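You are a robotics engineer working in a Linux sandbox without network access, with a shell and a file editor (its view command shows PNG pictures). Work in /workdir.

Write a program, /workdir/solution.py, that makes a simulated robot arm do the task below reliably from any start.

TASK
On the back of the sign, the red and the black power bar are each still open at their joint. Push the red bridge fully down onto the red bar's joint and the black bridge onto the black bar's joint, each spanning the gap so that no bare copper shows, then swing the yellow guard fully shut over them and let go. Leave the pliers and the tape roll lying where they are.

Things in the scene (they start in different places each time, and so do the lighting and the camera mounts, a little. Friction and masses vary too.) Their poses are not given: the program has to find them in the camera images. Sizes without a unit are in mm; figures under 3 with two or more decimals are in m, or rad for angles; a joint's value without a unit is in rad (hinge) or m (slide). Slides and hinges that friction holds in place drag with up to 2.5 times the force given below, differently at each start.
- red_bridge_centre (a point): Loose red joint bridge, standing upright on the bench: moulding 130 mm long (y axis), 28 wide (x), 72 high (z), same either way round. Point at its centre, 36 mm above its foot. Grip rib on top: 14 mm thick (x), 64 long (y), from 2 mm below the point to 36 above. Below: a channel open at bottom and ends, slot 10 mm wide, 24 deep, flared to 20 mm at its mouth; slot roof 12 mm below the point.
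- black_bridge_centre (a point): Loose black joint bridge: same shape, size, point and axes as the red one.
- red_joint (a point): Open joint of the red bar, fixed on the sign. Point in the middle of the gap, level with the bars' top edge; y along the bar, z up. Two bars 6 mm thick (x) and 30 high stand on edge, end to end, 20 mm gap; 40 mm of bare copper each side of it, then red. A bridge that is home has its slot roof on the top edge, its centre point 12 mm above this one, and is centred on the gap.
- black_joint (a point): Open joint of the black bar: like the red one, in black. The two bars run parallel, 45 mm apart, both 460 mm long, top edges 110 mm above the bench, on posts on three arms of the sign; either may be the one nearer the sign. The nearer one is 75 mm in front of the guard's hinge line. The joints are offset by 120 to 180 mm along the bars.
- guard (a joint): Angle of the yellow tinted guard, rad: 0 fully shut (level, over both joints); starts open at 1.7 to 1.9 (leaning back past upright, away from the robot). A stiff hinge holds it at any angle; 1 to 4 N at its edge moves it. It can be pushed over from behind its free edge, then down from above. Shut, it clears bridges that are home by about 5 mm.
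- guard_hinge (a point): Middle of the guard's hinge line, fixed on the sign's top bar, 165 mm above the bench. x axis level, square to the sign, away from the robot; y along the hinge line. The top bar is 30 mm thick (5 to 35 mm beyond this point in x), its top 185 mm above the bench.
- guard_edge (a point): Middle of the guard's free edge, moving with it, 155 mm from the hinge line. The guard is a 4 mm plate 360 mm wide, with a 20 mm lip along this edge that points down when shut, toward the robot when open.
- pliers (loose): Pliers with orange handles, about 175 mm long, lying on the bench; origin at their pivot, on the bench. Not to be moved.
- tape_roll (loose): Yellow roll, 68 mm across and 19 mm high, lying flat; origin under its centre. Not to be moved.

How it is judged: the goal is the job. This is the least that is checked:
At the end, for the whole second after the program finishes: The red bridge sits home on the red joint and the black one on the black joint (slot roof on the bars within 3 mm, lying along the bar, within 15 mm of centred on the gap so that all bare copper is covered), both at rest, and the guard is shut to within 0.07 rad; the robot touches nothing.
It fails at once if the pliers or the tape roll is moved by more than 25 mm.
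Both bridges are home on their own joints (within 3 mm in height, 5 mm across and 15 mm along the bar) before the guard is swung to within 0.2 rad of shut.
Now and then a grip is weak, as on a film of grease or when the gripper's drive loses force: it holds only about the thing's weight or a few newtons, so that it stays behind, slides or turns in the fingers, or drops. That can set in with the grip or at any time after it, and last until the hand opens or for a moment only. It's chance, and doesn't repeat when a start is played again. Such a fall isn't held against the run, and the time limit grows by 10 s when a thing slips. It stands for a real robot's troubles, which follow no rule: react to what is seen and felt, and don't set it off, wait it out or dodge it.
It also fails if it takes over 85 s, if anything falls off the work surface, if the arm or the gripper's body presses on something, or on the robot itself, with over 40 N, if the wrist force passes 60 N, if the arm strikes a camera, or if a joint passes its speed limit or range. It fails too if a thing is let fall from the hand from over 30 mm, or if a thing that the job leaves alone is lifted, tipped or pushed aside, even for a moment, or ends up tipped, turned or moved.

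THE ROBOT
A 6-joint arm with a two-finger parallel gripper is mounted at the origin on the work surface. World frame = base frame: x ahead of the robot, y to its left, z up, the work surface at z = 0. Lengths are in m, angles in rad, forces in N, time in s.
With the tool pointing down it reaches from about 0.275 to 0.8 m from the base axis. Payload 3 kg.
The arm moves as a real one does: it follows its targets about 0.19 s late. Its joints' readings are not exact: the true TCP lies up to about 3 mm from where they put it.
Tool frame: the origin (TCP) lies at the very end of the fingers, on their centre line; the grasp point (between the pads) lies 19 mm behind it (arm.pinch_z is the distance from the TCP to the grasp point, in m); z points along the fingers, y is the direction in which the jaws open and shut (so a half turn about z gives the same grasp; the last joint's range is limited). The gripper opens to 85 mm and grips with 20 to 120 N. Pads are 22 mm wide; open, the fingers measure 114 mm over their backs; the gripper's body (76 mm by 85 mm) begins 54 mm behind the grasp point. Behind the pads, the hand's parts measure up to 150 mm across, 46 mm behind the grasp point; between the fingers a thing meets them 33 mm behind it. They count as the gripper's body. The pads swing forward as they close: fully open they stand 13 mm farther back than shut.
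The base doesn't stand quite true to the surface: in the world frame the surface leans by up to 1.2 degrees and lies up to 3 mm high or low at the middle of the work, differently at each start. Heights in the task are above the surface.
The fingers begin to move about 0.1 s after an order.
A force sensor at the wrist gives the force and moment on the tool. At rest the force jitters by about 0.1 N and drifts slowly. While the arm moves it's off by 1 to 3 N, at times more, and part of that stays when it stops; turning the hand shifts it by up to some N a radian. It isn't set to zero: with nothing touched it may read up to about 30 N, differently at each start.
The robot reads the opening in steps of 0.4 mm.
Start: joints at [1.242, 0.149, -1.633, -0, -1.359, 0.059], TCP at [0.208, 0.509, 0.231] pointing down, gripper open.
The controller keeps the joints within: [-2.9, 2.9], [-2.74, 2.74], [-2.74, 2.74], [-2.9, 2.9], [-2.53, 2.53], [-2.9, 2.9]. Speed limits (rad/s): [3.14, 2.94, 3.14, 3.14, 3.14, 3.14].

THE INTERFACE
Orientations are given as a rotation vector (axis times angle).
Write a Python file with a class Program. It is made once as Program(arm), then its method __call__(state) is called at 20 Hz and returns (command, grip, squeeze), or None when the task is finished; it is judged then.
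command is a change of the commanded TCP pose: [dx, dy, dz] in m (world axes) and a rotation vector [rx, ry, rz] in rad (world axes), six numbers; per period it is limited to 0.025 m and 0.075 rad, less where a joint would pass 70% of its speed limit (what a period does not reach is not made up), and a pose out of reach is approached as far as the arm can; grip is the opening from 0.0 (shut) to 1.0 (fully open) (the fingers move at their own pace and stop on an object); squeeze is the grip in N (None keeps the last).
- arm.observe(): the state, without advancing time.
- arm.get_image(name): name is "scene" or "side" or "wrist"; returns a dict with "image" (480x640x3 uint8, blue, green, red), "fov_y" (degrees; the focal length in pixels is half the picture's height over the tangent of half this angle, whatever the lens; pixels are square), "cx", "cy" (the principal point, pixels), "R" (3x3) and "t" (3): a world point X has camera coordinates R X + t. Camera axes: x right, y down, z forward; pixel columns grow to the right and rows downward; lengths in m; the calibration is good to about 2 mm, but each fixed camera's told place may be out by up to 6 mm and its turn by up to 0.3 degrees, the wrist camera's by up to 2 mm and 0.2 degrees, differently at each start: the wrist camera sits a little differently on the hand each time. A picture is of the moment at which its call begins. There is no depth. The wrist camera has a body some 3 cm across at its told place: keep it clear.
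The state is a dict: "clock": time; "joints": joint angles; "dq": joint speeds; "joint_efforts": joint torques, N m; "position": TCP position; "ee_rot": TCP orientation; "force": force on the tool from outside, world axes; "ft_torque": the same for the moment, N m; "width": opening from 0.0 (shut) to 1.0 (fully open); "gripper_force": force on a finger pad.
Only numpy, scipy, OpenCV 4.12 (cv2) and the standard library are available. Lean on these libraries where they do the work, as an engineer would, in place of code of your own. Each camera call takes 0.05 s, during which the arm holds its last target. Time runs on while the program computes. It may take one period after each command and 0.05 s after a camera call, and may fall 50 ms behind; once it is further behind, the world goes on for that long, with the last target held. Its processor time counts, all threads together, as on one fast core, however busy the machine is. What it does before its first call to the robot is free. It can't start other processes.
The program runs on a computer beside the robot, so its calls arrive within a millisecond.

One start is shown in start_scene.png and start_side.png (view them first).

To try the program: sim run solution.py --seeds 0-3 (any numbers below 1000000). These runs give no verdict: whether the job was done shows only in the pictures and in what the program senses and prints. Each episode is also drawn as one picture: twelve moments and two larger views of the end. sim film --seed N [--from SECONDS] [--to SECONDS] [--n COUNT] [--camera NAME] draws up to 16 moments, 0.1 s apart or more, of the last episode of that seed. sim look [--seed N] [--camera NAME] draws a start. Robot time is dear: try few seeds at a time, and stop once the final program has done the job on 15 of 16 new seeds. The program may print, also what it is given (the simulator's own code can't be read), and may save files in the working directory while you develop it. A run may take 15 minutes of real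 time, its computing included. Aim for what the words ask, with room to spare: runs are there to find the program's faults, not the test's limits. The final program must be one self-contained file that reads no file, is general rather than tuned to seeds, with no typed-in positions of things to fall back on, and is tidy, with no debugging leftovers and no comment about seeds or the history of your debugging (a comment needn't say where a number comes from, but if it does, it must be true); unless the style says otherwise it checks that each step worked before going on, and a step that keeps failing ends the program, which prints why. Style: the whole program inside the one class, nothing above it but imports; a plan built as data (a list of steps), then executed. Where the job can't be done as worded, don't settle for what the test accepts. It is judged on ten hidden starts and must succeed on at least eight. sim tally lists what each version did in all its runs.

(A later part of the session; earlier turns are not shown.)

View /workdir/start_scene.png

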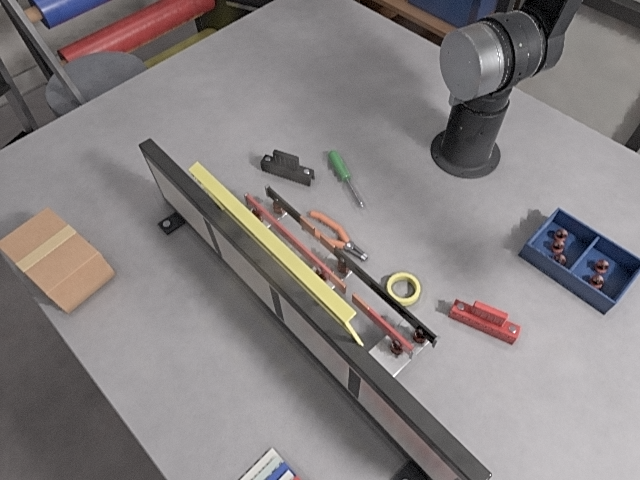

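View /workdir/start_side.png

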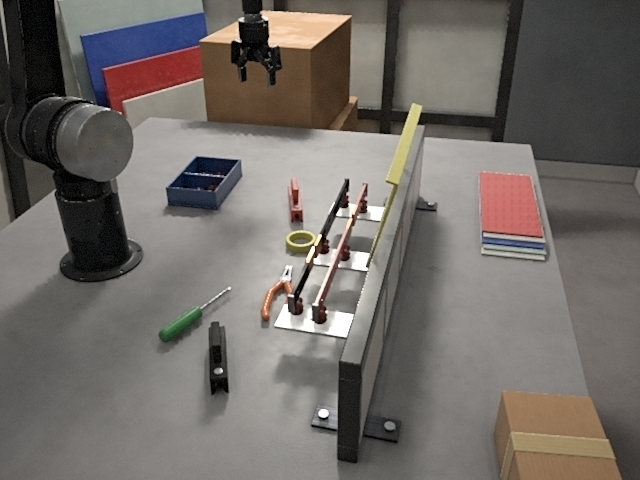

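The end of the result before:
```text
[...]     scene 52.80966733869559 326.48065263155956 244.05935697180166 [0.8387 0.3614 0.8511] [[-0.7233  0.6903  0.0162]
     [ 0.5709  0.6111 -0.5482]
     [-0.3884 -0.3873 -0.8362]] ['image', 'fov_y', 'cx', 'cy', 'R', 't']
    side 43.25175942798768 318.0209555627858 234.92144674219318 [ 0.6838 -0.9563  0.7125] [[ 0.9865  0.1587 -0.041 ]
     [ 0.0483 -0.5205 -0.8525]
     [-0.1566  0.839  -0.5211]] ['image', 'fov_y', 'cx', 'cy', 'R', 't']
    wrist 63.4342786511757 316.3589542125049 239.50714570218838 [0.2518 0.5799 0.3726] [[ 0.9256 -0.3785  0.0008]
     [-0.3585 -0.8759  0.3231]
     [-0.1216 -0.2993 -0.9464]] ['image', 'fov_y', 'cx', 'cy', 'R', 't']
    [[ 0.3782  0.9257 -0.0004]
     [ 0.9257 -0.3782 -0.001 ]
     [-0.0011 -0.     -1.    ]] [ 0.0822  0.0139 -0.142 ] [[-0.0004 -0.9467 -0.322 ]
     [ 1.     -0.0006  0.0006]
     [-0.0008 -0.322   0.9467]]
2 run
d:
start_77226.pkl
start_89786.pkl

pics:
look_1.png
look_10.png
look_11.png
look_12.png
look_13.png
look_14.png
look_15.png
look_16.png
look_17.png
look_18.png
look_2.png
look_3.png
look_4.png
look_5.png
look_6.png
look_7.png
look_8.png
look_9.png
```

```bash
cd /workdir; cat > u.py <<'E'
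import numpy as np,cv2,pickle,glob
np.set_printoptions(precision=4,suppress=True,linewidth=160)
def K(c):
    f=240/np.tan(np.radians(c['fov_y'])/2); return np.array([[f,0,c['cx']],[0,f,c['cy']],[0,0,1]])
def ortho(c,z,x0=0.1,x1=0.9,y0=-.5,y1=.5,s=0.00125):
    R=np.array(c['R']);t=np.array(c['t'])
    H=K(c)@np.c_[R[:,0]*s,-R[:,1]*s,R@[x0,y1,z]+t]
    im=cv2.warpPerspective(c['image'],H,(int((x1-x0)/s),int((y1-y0)/s)),flags=cv2.WARP_INVERSE_MAP|1)
    for x in np.arange(.1,.9,.1):
        cv2.line(im,(int((x-x0)/s),0),(int((x-x0)/s),2000),(0,160,0));cv2.putText(im,'%.1f'%x,(int((x-x0)/s),12),0,.4,(0,255,255))
    for y in np.arange(-.4,.5,.1):
        cv2.line(im,(0,int((y1-y)/s)),(2000,int((y1-y)/s)),(0,160,0));cv2.putText(im,'%.1f'%y,(0,int((y1-y)/s)),0,.4,(0,255,255))
    return im
E
python3 -c "
from u import *
r=[]
for f in glob.glob('d/start*'):
    D=pickle.load(open(f,'rb'))
    r.append(np.hstack([ortho(D['scene'],.11),ortho(D['side'],.11),ortho(D['scene'],.03)]))
cv2.imwrite('a.png',np.vstack(r))"
```

View /workdir/a.png

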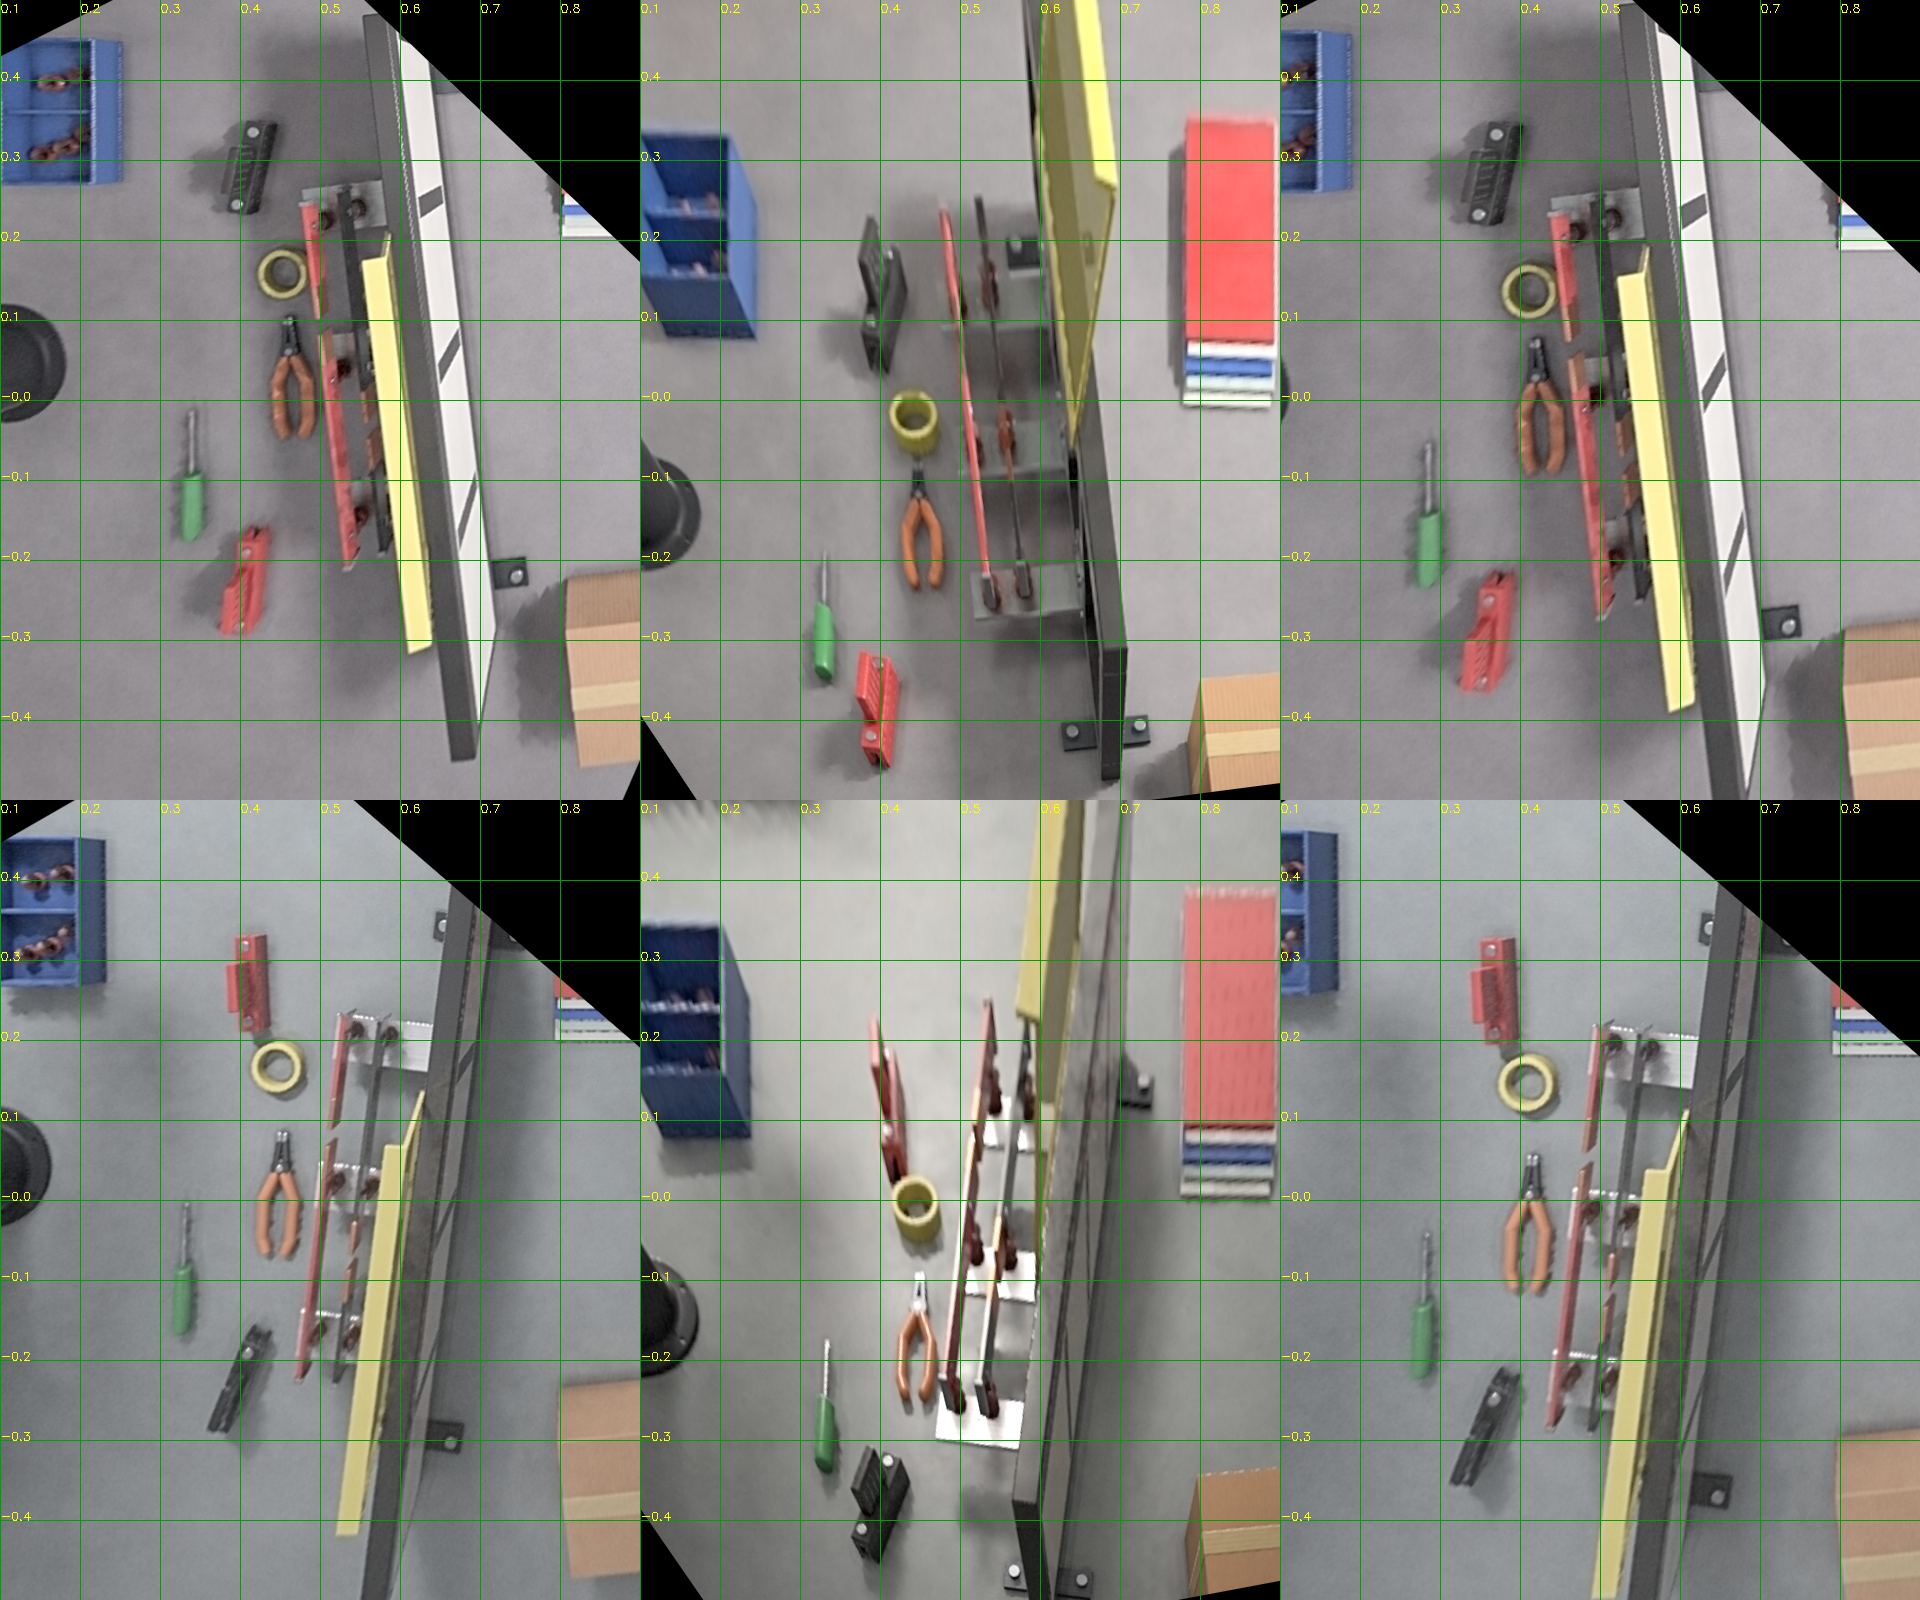

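```bash
cd /workdir; cat > probe1.py <<'E'
import numpy as np, pickle, time
from scipy.spatial.transform import Rotation as Ro
np.set_printoptions(precision=3,suppress=True,linewidth=200)
class Program:
    def __init__(s,arm):
        s.arm=arm; s.st=arm.observe(); s.p=s.st['position'].copy(); s.r=Ro.from_rotvec(s.st['ee_rot']); s.g=1.; s.gen=s.run()
    def go(s,p,yaw):
        r=Ro.from_euler('z',yaw)*Ro.from_euler('x',np.pi)
        dp=np.array(p)-s.p; dr=(r*s.r.inv()).as_rotvec()
        n=int(max(np.linalg.norm(dp)/.012,np.linalg.norm(dr)/.042,8))+1
        u=(1-np.cos(np.linspace(0,np.pi,n+1)))/2
        for d in np.diff(u): yield np.r_[dp*d,dr*d]
        s.p=np.array(p); s.r=r
        for i in range(10):
            yield np.zeros(6)
            if i in(3,5,7,9): print('  ',i,(s.st['position']-s.p)*1e3,end='')
        print('\n',s.st['clock'],s.st['joints'],s.st['force'])
    def run(s):
        D={n:s.arm.get_image(n) for n in('scene','side','wrist')}
        for k,p,y,g in [('A',(.37,.25,.16),90,1),('E',(.38,0,.36),0,1),('B',(.45,.06,.2),90,.5),('C',(.45,-.1,.2),90,.5),('D',(.37,-.28,.16),90,.5)]:
            s.g=g
            yield from s.go(p,np.radians(y))
            D[k]=s.arm.get_image('wrist'); D[k]['st']=s.st
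        pickle.dump(D,open('d/v_%d.pkl'%(int(D['scene']['image'].sum())%100000),'wb'))
        print('id',int(D['scene']['image'].sum())%100000)
    def __call__(s,st):
        s.st=st; c=next(s.gen,None)
        return None if c is None else (c,s.g,40)
E
time sim run probe1.py --seeds 0-3; python3 -c "
from u import *
r=[]
for f in sorted(glob.glob('d/v_*')):
    D=pickle.load(open(f,'rb'))
    r.append([D[k]['image'] for k in 'EBCAD'])
cv2.imwrite('a.png',np.vstack([np.hstack(x[:3]) for x in r]));cv2.imwrite('b.png',np.vstack([np.hstack(x[3:]) for x in r]))"
```

View /workdir/a.png

View /workdir/b.png

```text
seed 0: ran (10.9 s)
  peaks (forces smoothed over 0.04 s; joint_speed as a share of its limit): {'wrist_N': 1.31, 'joint_speed': 0.37}
  printed:
       3 [-0.847  2.84   1.598]   5 [-0.209  1.369  0.9  ]   7 [-0.098  0.809  0.498]   9 [0.032 0.543 0.636]
     2.0 [ 0.668 -0.068 -2.003  0.    -1.206 -0.904] [  2.869  12.173 -20.22 ]
       3 [-0.707  0.952 -0.096]   5 [-0.601  0.511  0.949]   7 [-0.495  0.429  1.442]   9 [-0.249  0.431  1.137]
     4.45 [ 0.086 -0.339 -1.828  0.    -1.649  0.086] [ 13.331   5.582 -20.706]
       3 [ 1.517 -2.786  3.417]   5 [ 0.876 -1.634  2.136]   7 [ 0.613 -0.812  1.597]   9 [ 0.399 -0.359  1.192]
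     6.9 [ 0.203 -0.085 -1.934  0.    -1.292 -1.367] [  2.454  12.09  -19.626]
       3 [-2.83   6.933 -3.009]   5 [-1.293  3.566 -1.502]   7 [-0.587  2.202 -0.504]   9 [-0.205  1.489 -0.031]
     8.15 [-0.146 -0.066 -1.919  0.002 -1.289 -1.719] [  2.497  12.218 -20.172]
       3 [0.874 3.069 0.841]   5 [0.008 1.569 0.306]   7 [-0.077  1.31   0.189]   9 [-0.116  1.248  0.036]
     9.55 [-0.577 -0.021 -1.959  0.002 -1.205 -2.149] [  2.994  12.249 -20.213]
    id 89786
seed 1: ran (10.9 s)
  peaks (forces smoothed over 0.04 s; joint_speed as a share of its limit): {'wrist_N': 1.29, 'joint_speed': 0.37}
  printed:
       3 [-1.395  2.341  0.898]   5 [-0.518  1.107  0.51 ]   7 [-0.237  0.659  0.318]   9 [-0.051  0.453  0.526]
     2.0 [ 0.668 -0.068 -2.003  0.    -1.206 -0.904] [ 3.304 -9.487 -5.154]
       3 [-0.692  0.95  -0.067]   5 [-0.58   0.486  0.962]   7 [-0.47   0.437  1.479]   9 [-0.234  0.415  1.136]
     4.45 [ 0.086 -0.339 -1.828  0.    -1.65   0.086] [ -4.956 -11.683  -5.232]
       3 [ 1.512 -2.809  3.429]   5 [ 0.889 -1.636  2.159]   7 [ 0.611 -0.828  1.576]   9 [ 0.425 -0.344  1.205]
     6.9 [ 0.203 -0.085 -1.934  0.    -1.292 -1.367] [ 3.452 -9.64  -5.313]
       3 [-2.801  6.975 -2.98 ]   5 [-1.307  3.581 -1.506]   7 [-0.53   2.243 -0.481]   9 [-0.204  1.522 -0.03 ]
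     8.15 [-0.146 -0.066 -1.919  0.002 -1.29  -1.719] [ 3.564 -9.664 -5.026]
       3 [0.9   3.08  0.869]   5 [0.022 1.612 0.319]   7 [-0.051  1.36   0.201]   9 [-0.078  1.299  0.076]
     9.55 [-0.577 -0.021 -1.959  0.002 -1.205 -2.149] [ 3.616 -9.275 -5.145]
    id 77226
seed 2: ran (10.9 s)
  peaks (forces smoothed over 0.04 s; joint_speed as a share of its limit): {'wrist_N': 1.29, 'joint_speed': 0.37}
  printed:
       3 [-1.2    2.507  1.753]   5 [-0.316  1.254  1.362]   7 [-0.047  0.794  1.15 ]   9 [0.077 0.546 1.002]
     2.0 [ 0.668 -0.069 -2.003  0.    -1.206 -0.904] [ -0.43   -3.426 -17.588]
       3 [-0.647  0.961 -0.257]   5 [-0.516  0.515  0.789]   7 [-0.445  0.433  1.316]   9 [-0.26   0.427  1.367]
     4.45 [ 0.086 -0.339 -1.828  0.    -1.649  0.086] [ -2.305  -5.336 -17.168]
       3 [ 1.553 -2.779  3.452]   5 [ 0.916 -1.634  2.168]   7 [ 0.607 -0.837  1.581]   9 [ 0.439 -0.371  1.217]
     6.9 [ 0.203 -0.085 -1.934  0.    -1.292 -1.367] [ -0.137  -3.818 -17.024]
       3 [-2.811  6.998 -2.969]   5 [-1.282  3.62  -1.496]   7 [-0.523  2.266 -0.489]   9 [-0.183  1.546 -0.03 ]
     8.15 [-0.146 -0.066 -1.919  0.002 -1.29  -1.719] [ -0.048  -3.794 -17.075]
       3 [0.916 3.105 0.854]   5 [0.066 1.609 0.326]   7 [-0.04   1.384  0.188]   9 [-0.051  1.302  0.08 ]
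     9.55 [-0.577 -0.021 -1.959  0.002 -1.205 -2.149] [ -0.176  -3.571 -17.22 ]
    id 20971
seed 3: ran (10.9 s)
  peaks (forces smoothed over 0.04 s; joint_speed as a share of its limit): {'wrist_N': 1.32, 'joint_speed': 0.37}
  printed:
       3 [-1.396  2.367  0.919]   5 [-0.544  1.101  0.503]   7 [-0.268  0.642  0.3  ]   9 [-0.063  0.457  0.554]
     2.0 [ 0.668 -0.068 -2.003  0.    -1.206 -0.904] [4.936 0.212 0.365]
       3 [-0.7    0.942 -0.052]   5 [-0.584  0.506  0.971]   7 [-0.496  0.432  1.496]   9 [-0.251  0.418  1.172]
     4.45 [ 0.086 -0.339 -1.828  0.    -1.65   0.086] [ 5.651 -2.029  0.42 ]
       3 [ 1.509 -2.8    3.443]   5 [ 0.884 -1.613  2.163]   7 [ 0.572 -0.815  1.558]   9 [ 0.415 -0.366  1.215]
     6.9 [ 0.203 -0.085 -1.934  0.    -1.292 -1.367] [ 4.988  0.079 -0.07 ]
       3 [-2.766  7.001 -2.954]   5 [-1.301  3.658 -1.488]   7 [-0.546  2.257 -0.458]   9 [-0.208  1.583 -0.022]
     8.15 [-0.146 -0.066 -1.919  0.002 -1.29  -1.719] [4.878 0.115 0.162]
       3 [0.919 3.117 0.876]   5 [0.02  1.644 0.316]   7 [-0.028  1.386  0.198]   9 [-0.07   1.34   0.068]
     9.55 [-0.577 -0.022 -1.959  0.002 -1.205 -2.149] [4.872 0.208 0.292]
    id 10690
seed 0 drawn, picture: /workdir/pics/film_6_0.png
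seed 1 drawn, picture: /workdir/pics/film_6_1.png
seed 2 drawn, picture: /workdir/pics/film_6_2.png
seed 3 drawn, picture: /workdir/pics/film_6_3.png
4 run

real	0m17.576s
user	0m0.038s
sys	0m0.004s
```

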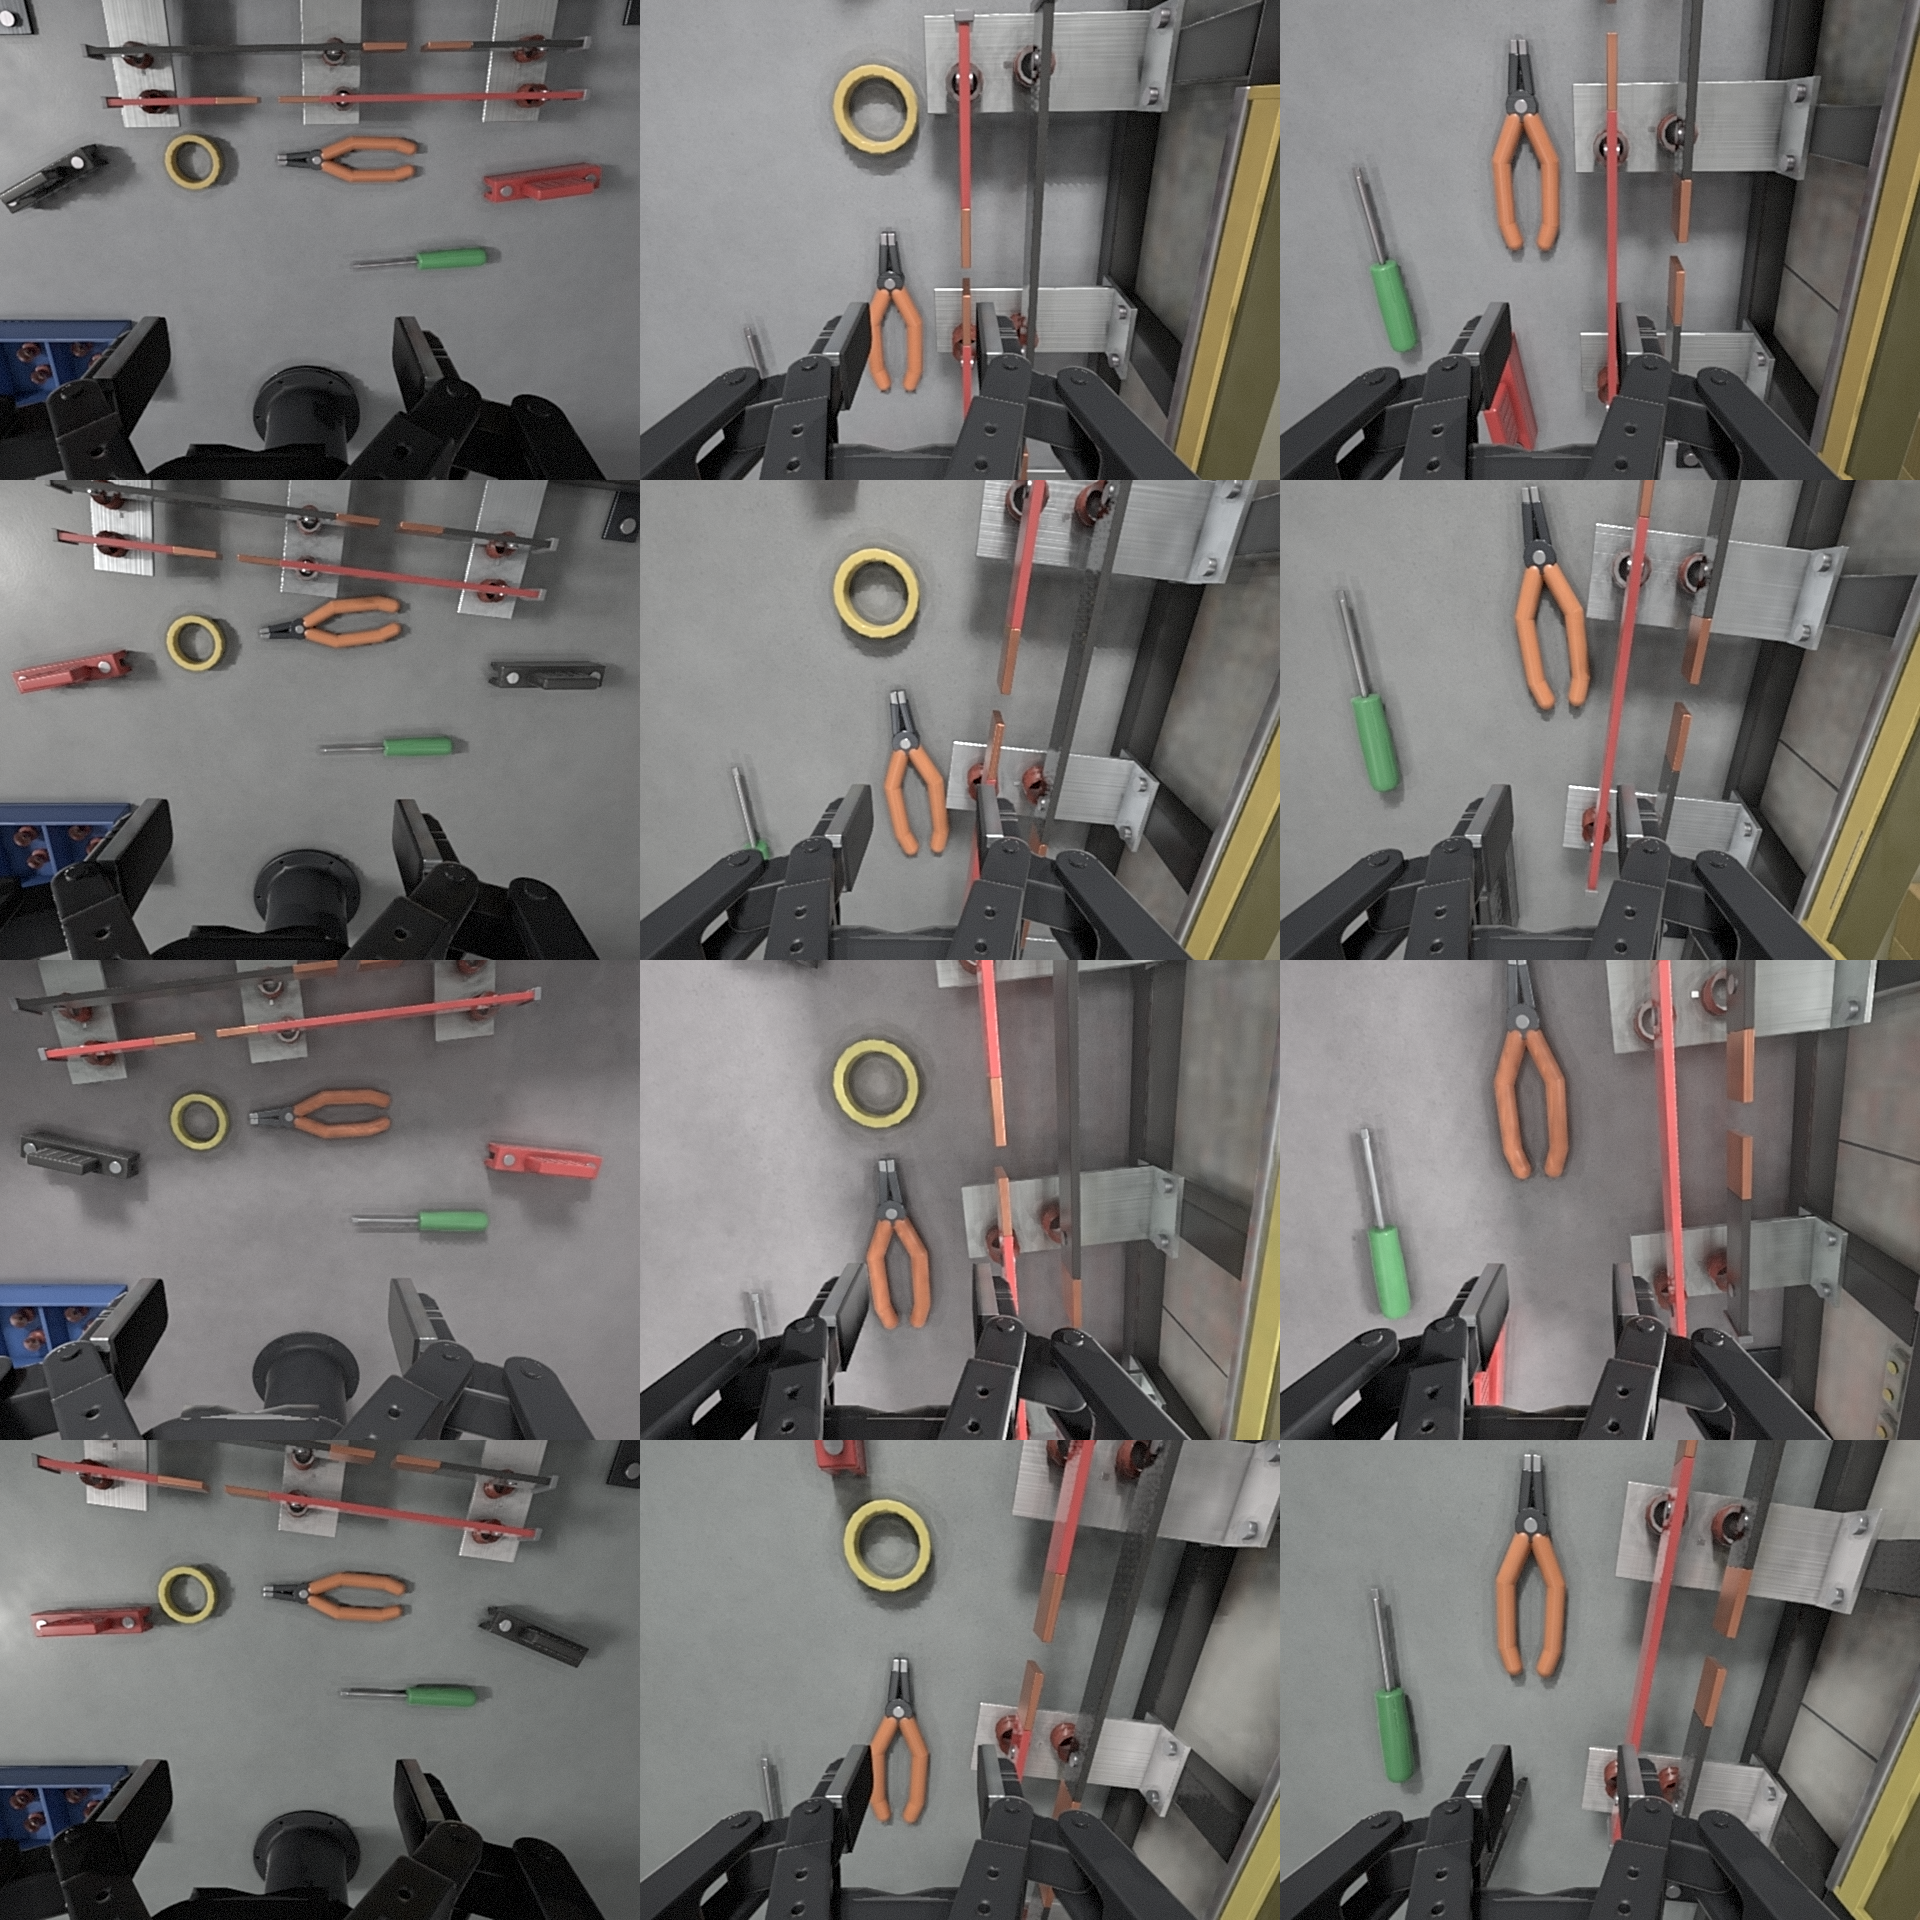

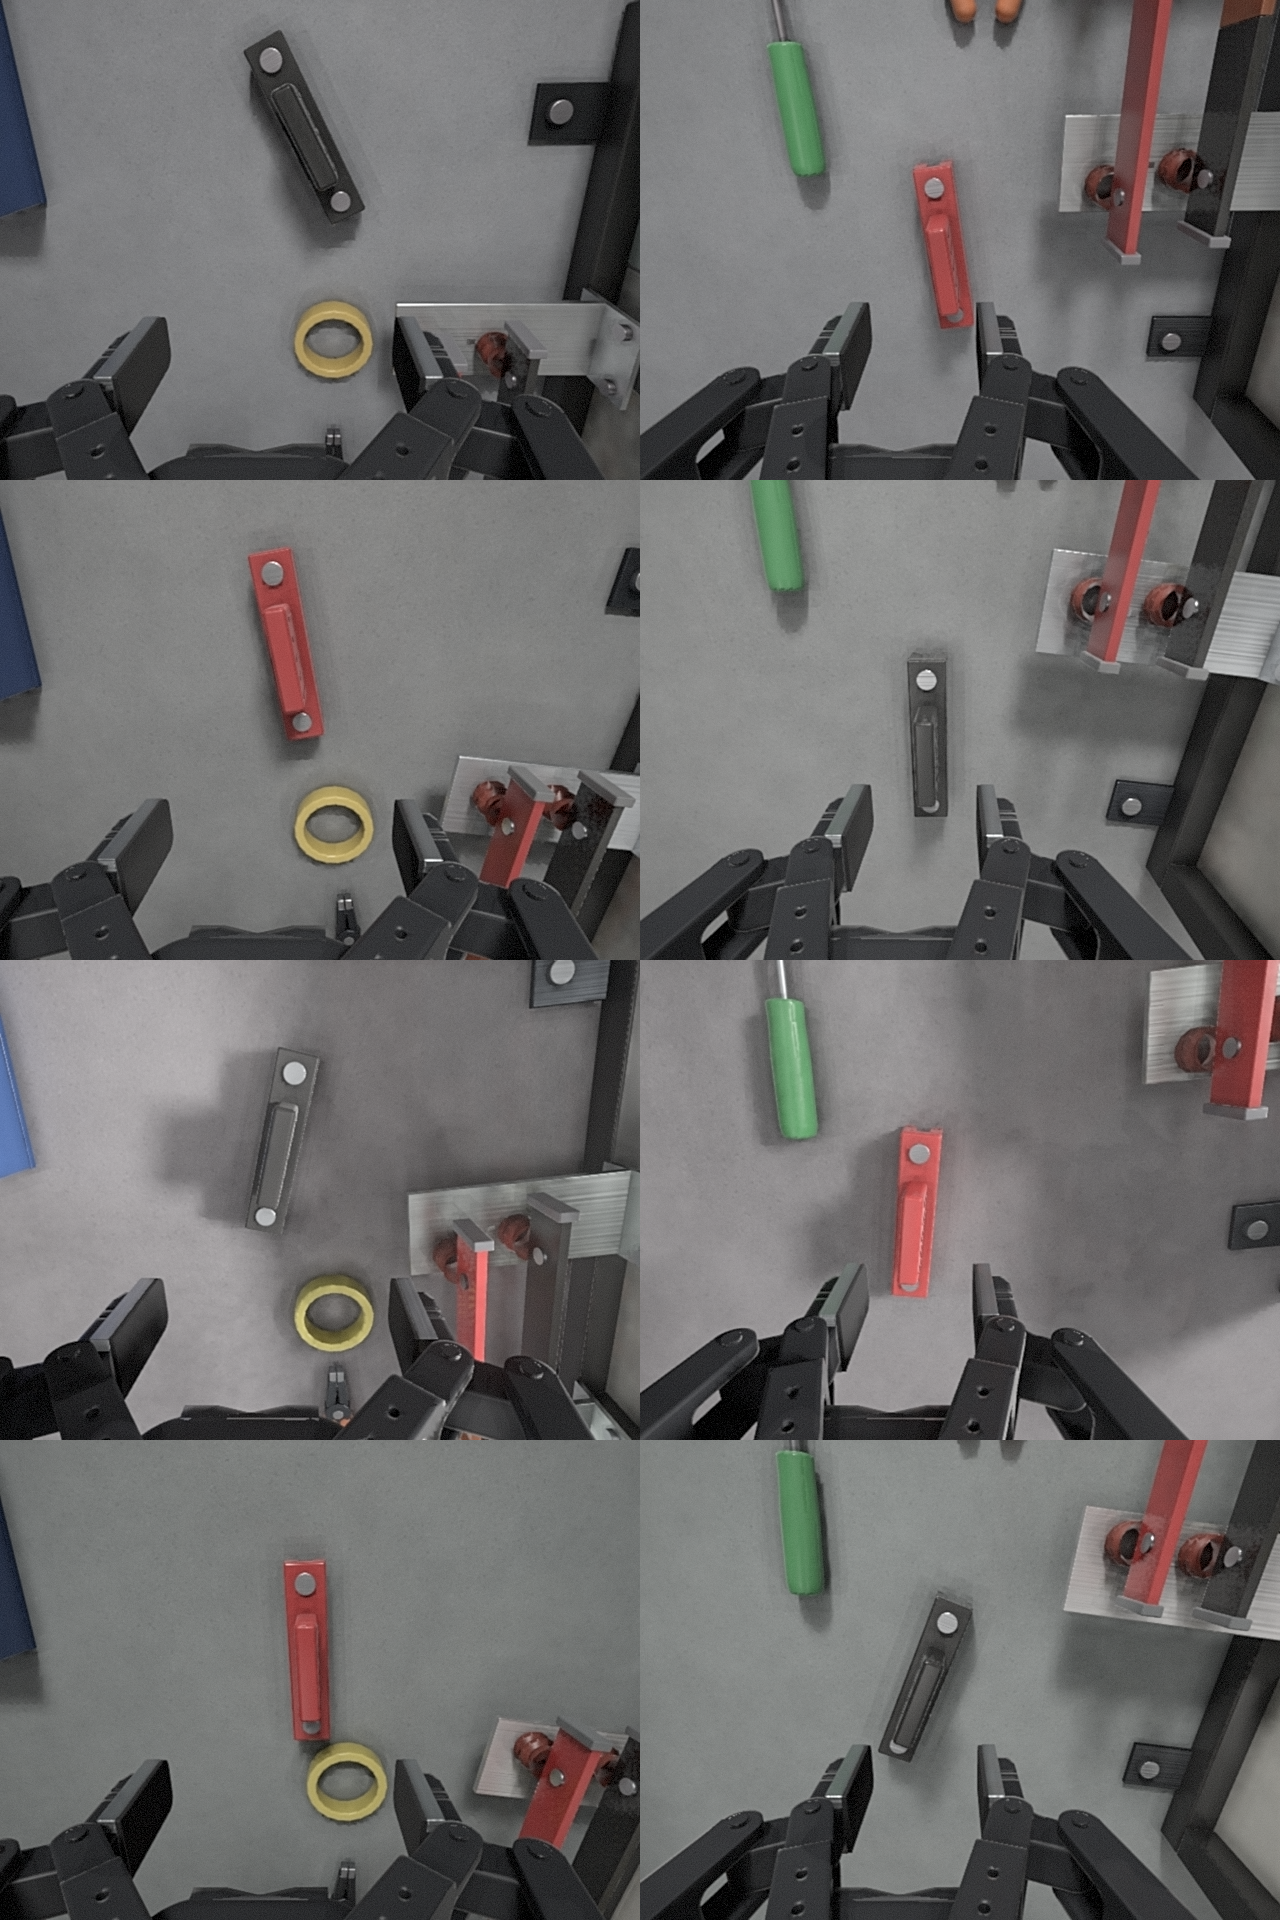

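```bash
cd /workdir; cat > t1.py <<'E'
from u import *
from scipy.optimize import least_squares
rows=[];Q=[];P=[]
for f in sorted(glob.glob('d/v_*')):
    D=pickle.load(open(f,'rb'))
    im=D['E']['image'].astype(np.float32); b,g,r=cv2.split(im)
    w=np.clip((r-g)/(r+20)-.25,0,1)[:125]
    us=[];vs=[]
    for u in range(60,560,20):
        c=w[:,u:u+6].sum(1)
        if c.sum()>3: us.append(u);vs.append((c*np.arange(125)).sum()/c.sum())
    us=np.array(us);vs=np.array(vs)
    print(f,np.round(vs-np.polyval(np.polyfit(us,vs,1),us),1))
    out=[]
    for k in 'EB':
        im=cv2.GaussianBlur(D[k]['image'].astype(np.float32),(0,0),.8); b,g,r=cv2.split(im)
        warm=(r-b)/(r+20); hue=(g-b)/np.maximum(r-b,10)
        out+= [np.clip(warm*400,0,255),np.clip(hue*400+60,0,255)*(warm>.2)]
    rows.append(np.hstack(out)[:400])
    for k in 'ABCDE': Q.append(D[k]['st']['joints']);P.append(D[k]['st']['position'])
cv2.imwrite('a.png',cv2.resize(np.vstack(rows),None,fx=.78,fy=.78))
Q.append([1.2419,0.1496,-1.6335,0,-1.3595,.0589]);P.append([.2079,.509,.2308])
Q=np.array(Q);P=np.array(P)
r=P[:,0]*np.cos(Q[:,0])+P[:,1]*np.sin(Q[:,0]); print(-P[:,0]*np.sin(Q[:,0])+P[:,1]*np.cos(Q[:,0]))
z=P[:,2]+1j*r
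A=np.c_[np.ones(len(z)),np.exp(1j*Q[:,1]),np.exp(1j*(Q[:,1]-Q[:,2]))]
x=np.linalg.lstsq(A,z,rcond=None)[0];print(x,np.abs(A@x-z).max())
D=pickle.load(open('d/v_20971.pkl','rb'));D2=pickle.load(open('d/v_77226.pkl','rb'))
Z=lambda i,x,y:cv2.resize(i[y:y+200,x:x+160],None,fx=3,fy=3,interpolation=cv2.INTER_CUBIC)
cv2.imwrite('b.png',np.hstack([Z(cv2.imread('pics/look_18.png'),470,230),Z(D2['side']['image'],120,280),Z(D['A']['image'],210,62),Z(D2['A']['image'],210,80)]))
E
python3 t1.py
```

View /workdir/a.png

View /workdir/b.png

View /workdir/pics/film_6_0.png

```text
d/v_10690.pkl [ 0.9 -6.   1.   1.   1.1  1.6  1.7  1.6 -1.9  0.2  1.9 -1.4 -0.1  2.1  2.1 -5.3 -0.6]
d/v_20971.pkl [-11.7   0.2   3.6   3.4   2.    0.9   1.4   2.3   4.4   6.1  -2.2  -2.9  -0.   -0.3   0.9  -6.9  -1.1]
d/v_77226.pkl [  4.  -13.5   2.8   2.5   2.7   2.4   2.7  -0.6  -2.5   2.4   0.9  -2.1   2.    1.6   1.6 -10.7   0.7   1.5   1.6]
d/v_89786.pkl [-0.2 -0.7  2.9 -0.   0.1  1.2 -0.1  1.4 -5.1 -3.7  2.1 -2.9 -2.9  2.8  2.8  2.8 -3.9  3.3]
[-0.0323 -0.0323 -0.0317 -0.0318 -0.0323 -0.0323 -0.0323 -0.0318 -0.0318 -0.0323 -0.0323 -0.0323 -0.0318 -0.0318 -0.0323 -0.0323 -0.0323 -0.0318 -0.0319
 -0.0323 -0.0324]
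[-0.0318+0.0003j  0.3743-0.0003j  0.5044+0.0013j] 0.0004994819932894282
[ WARN:0@0.585] global loadsave.cpp:1063 imwrite_ Unsupported depth image for selected encoder is fallbacked to CV_8U.
```

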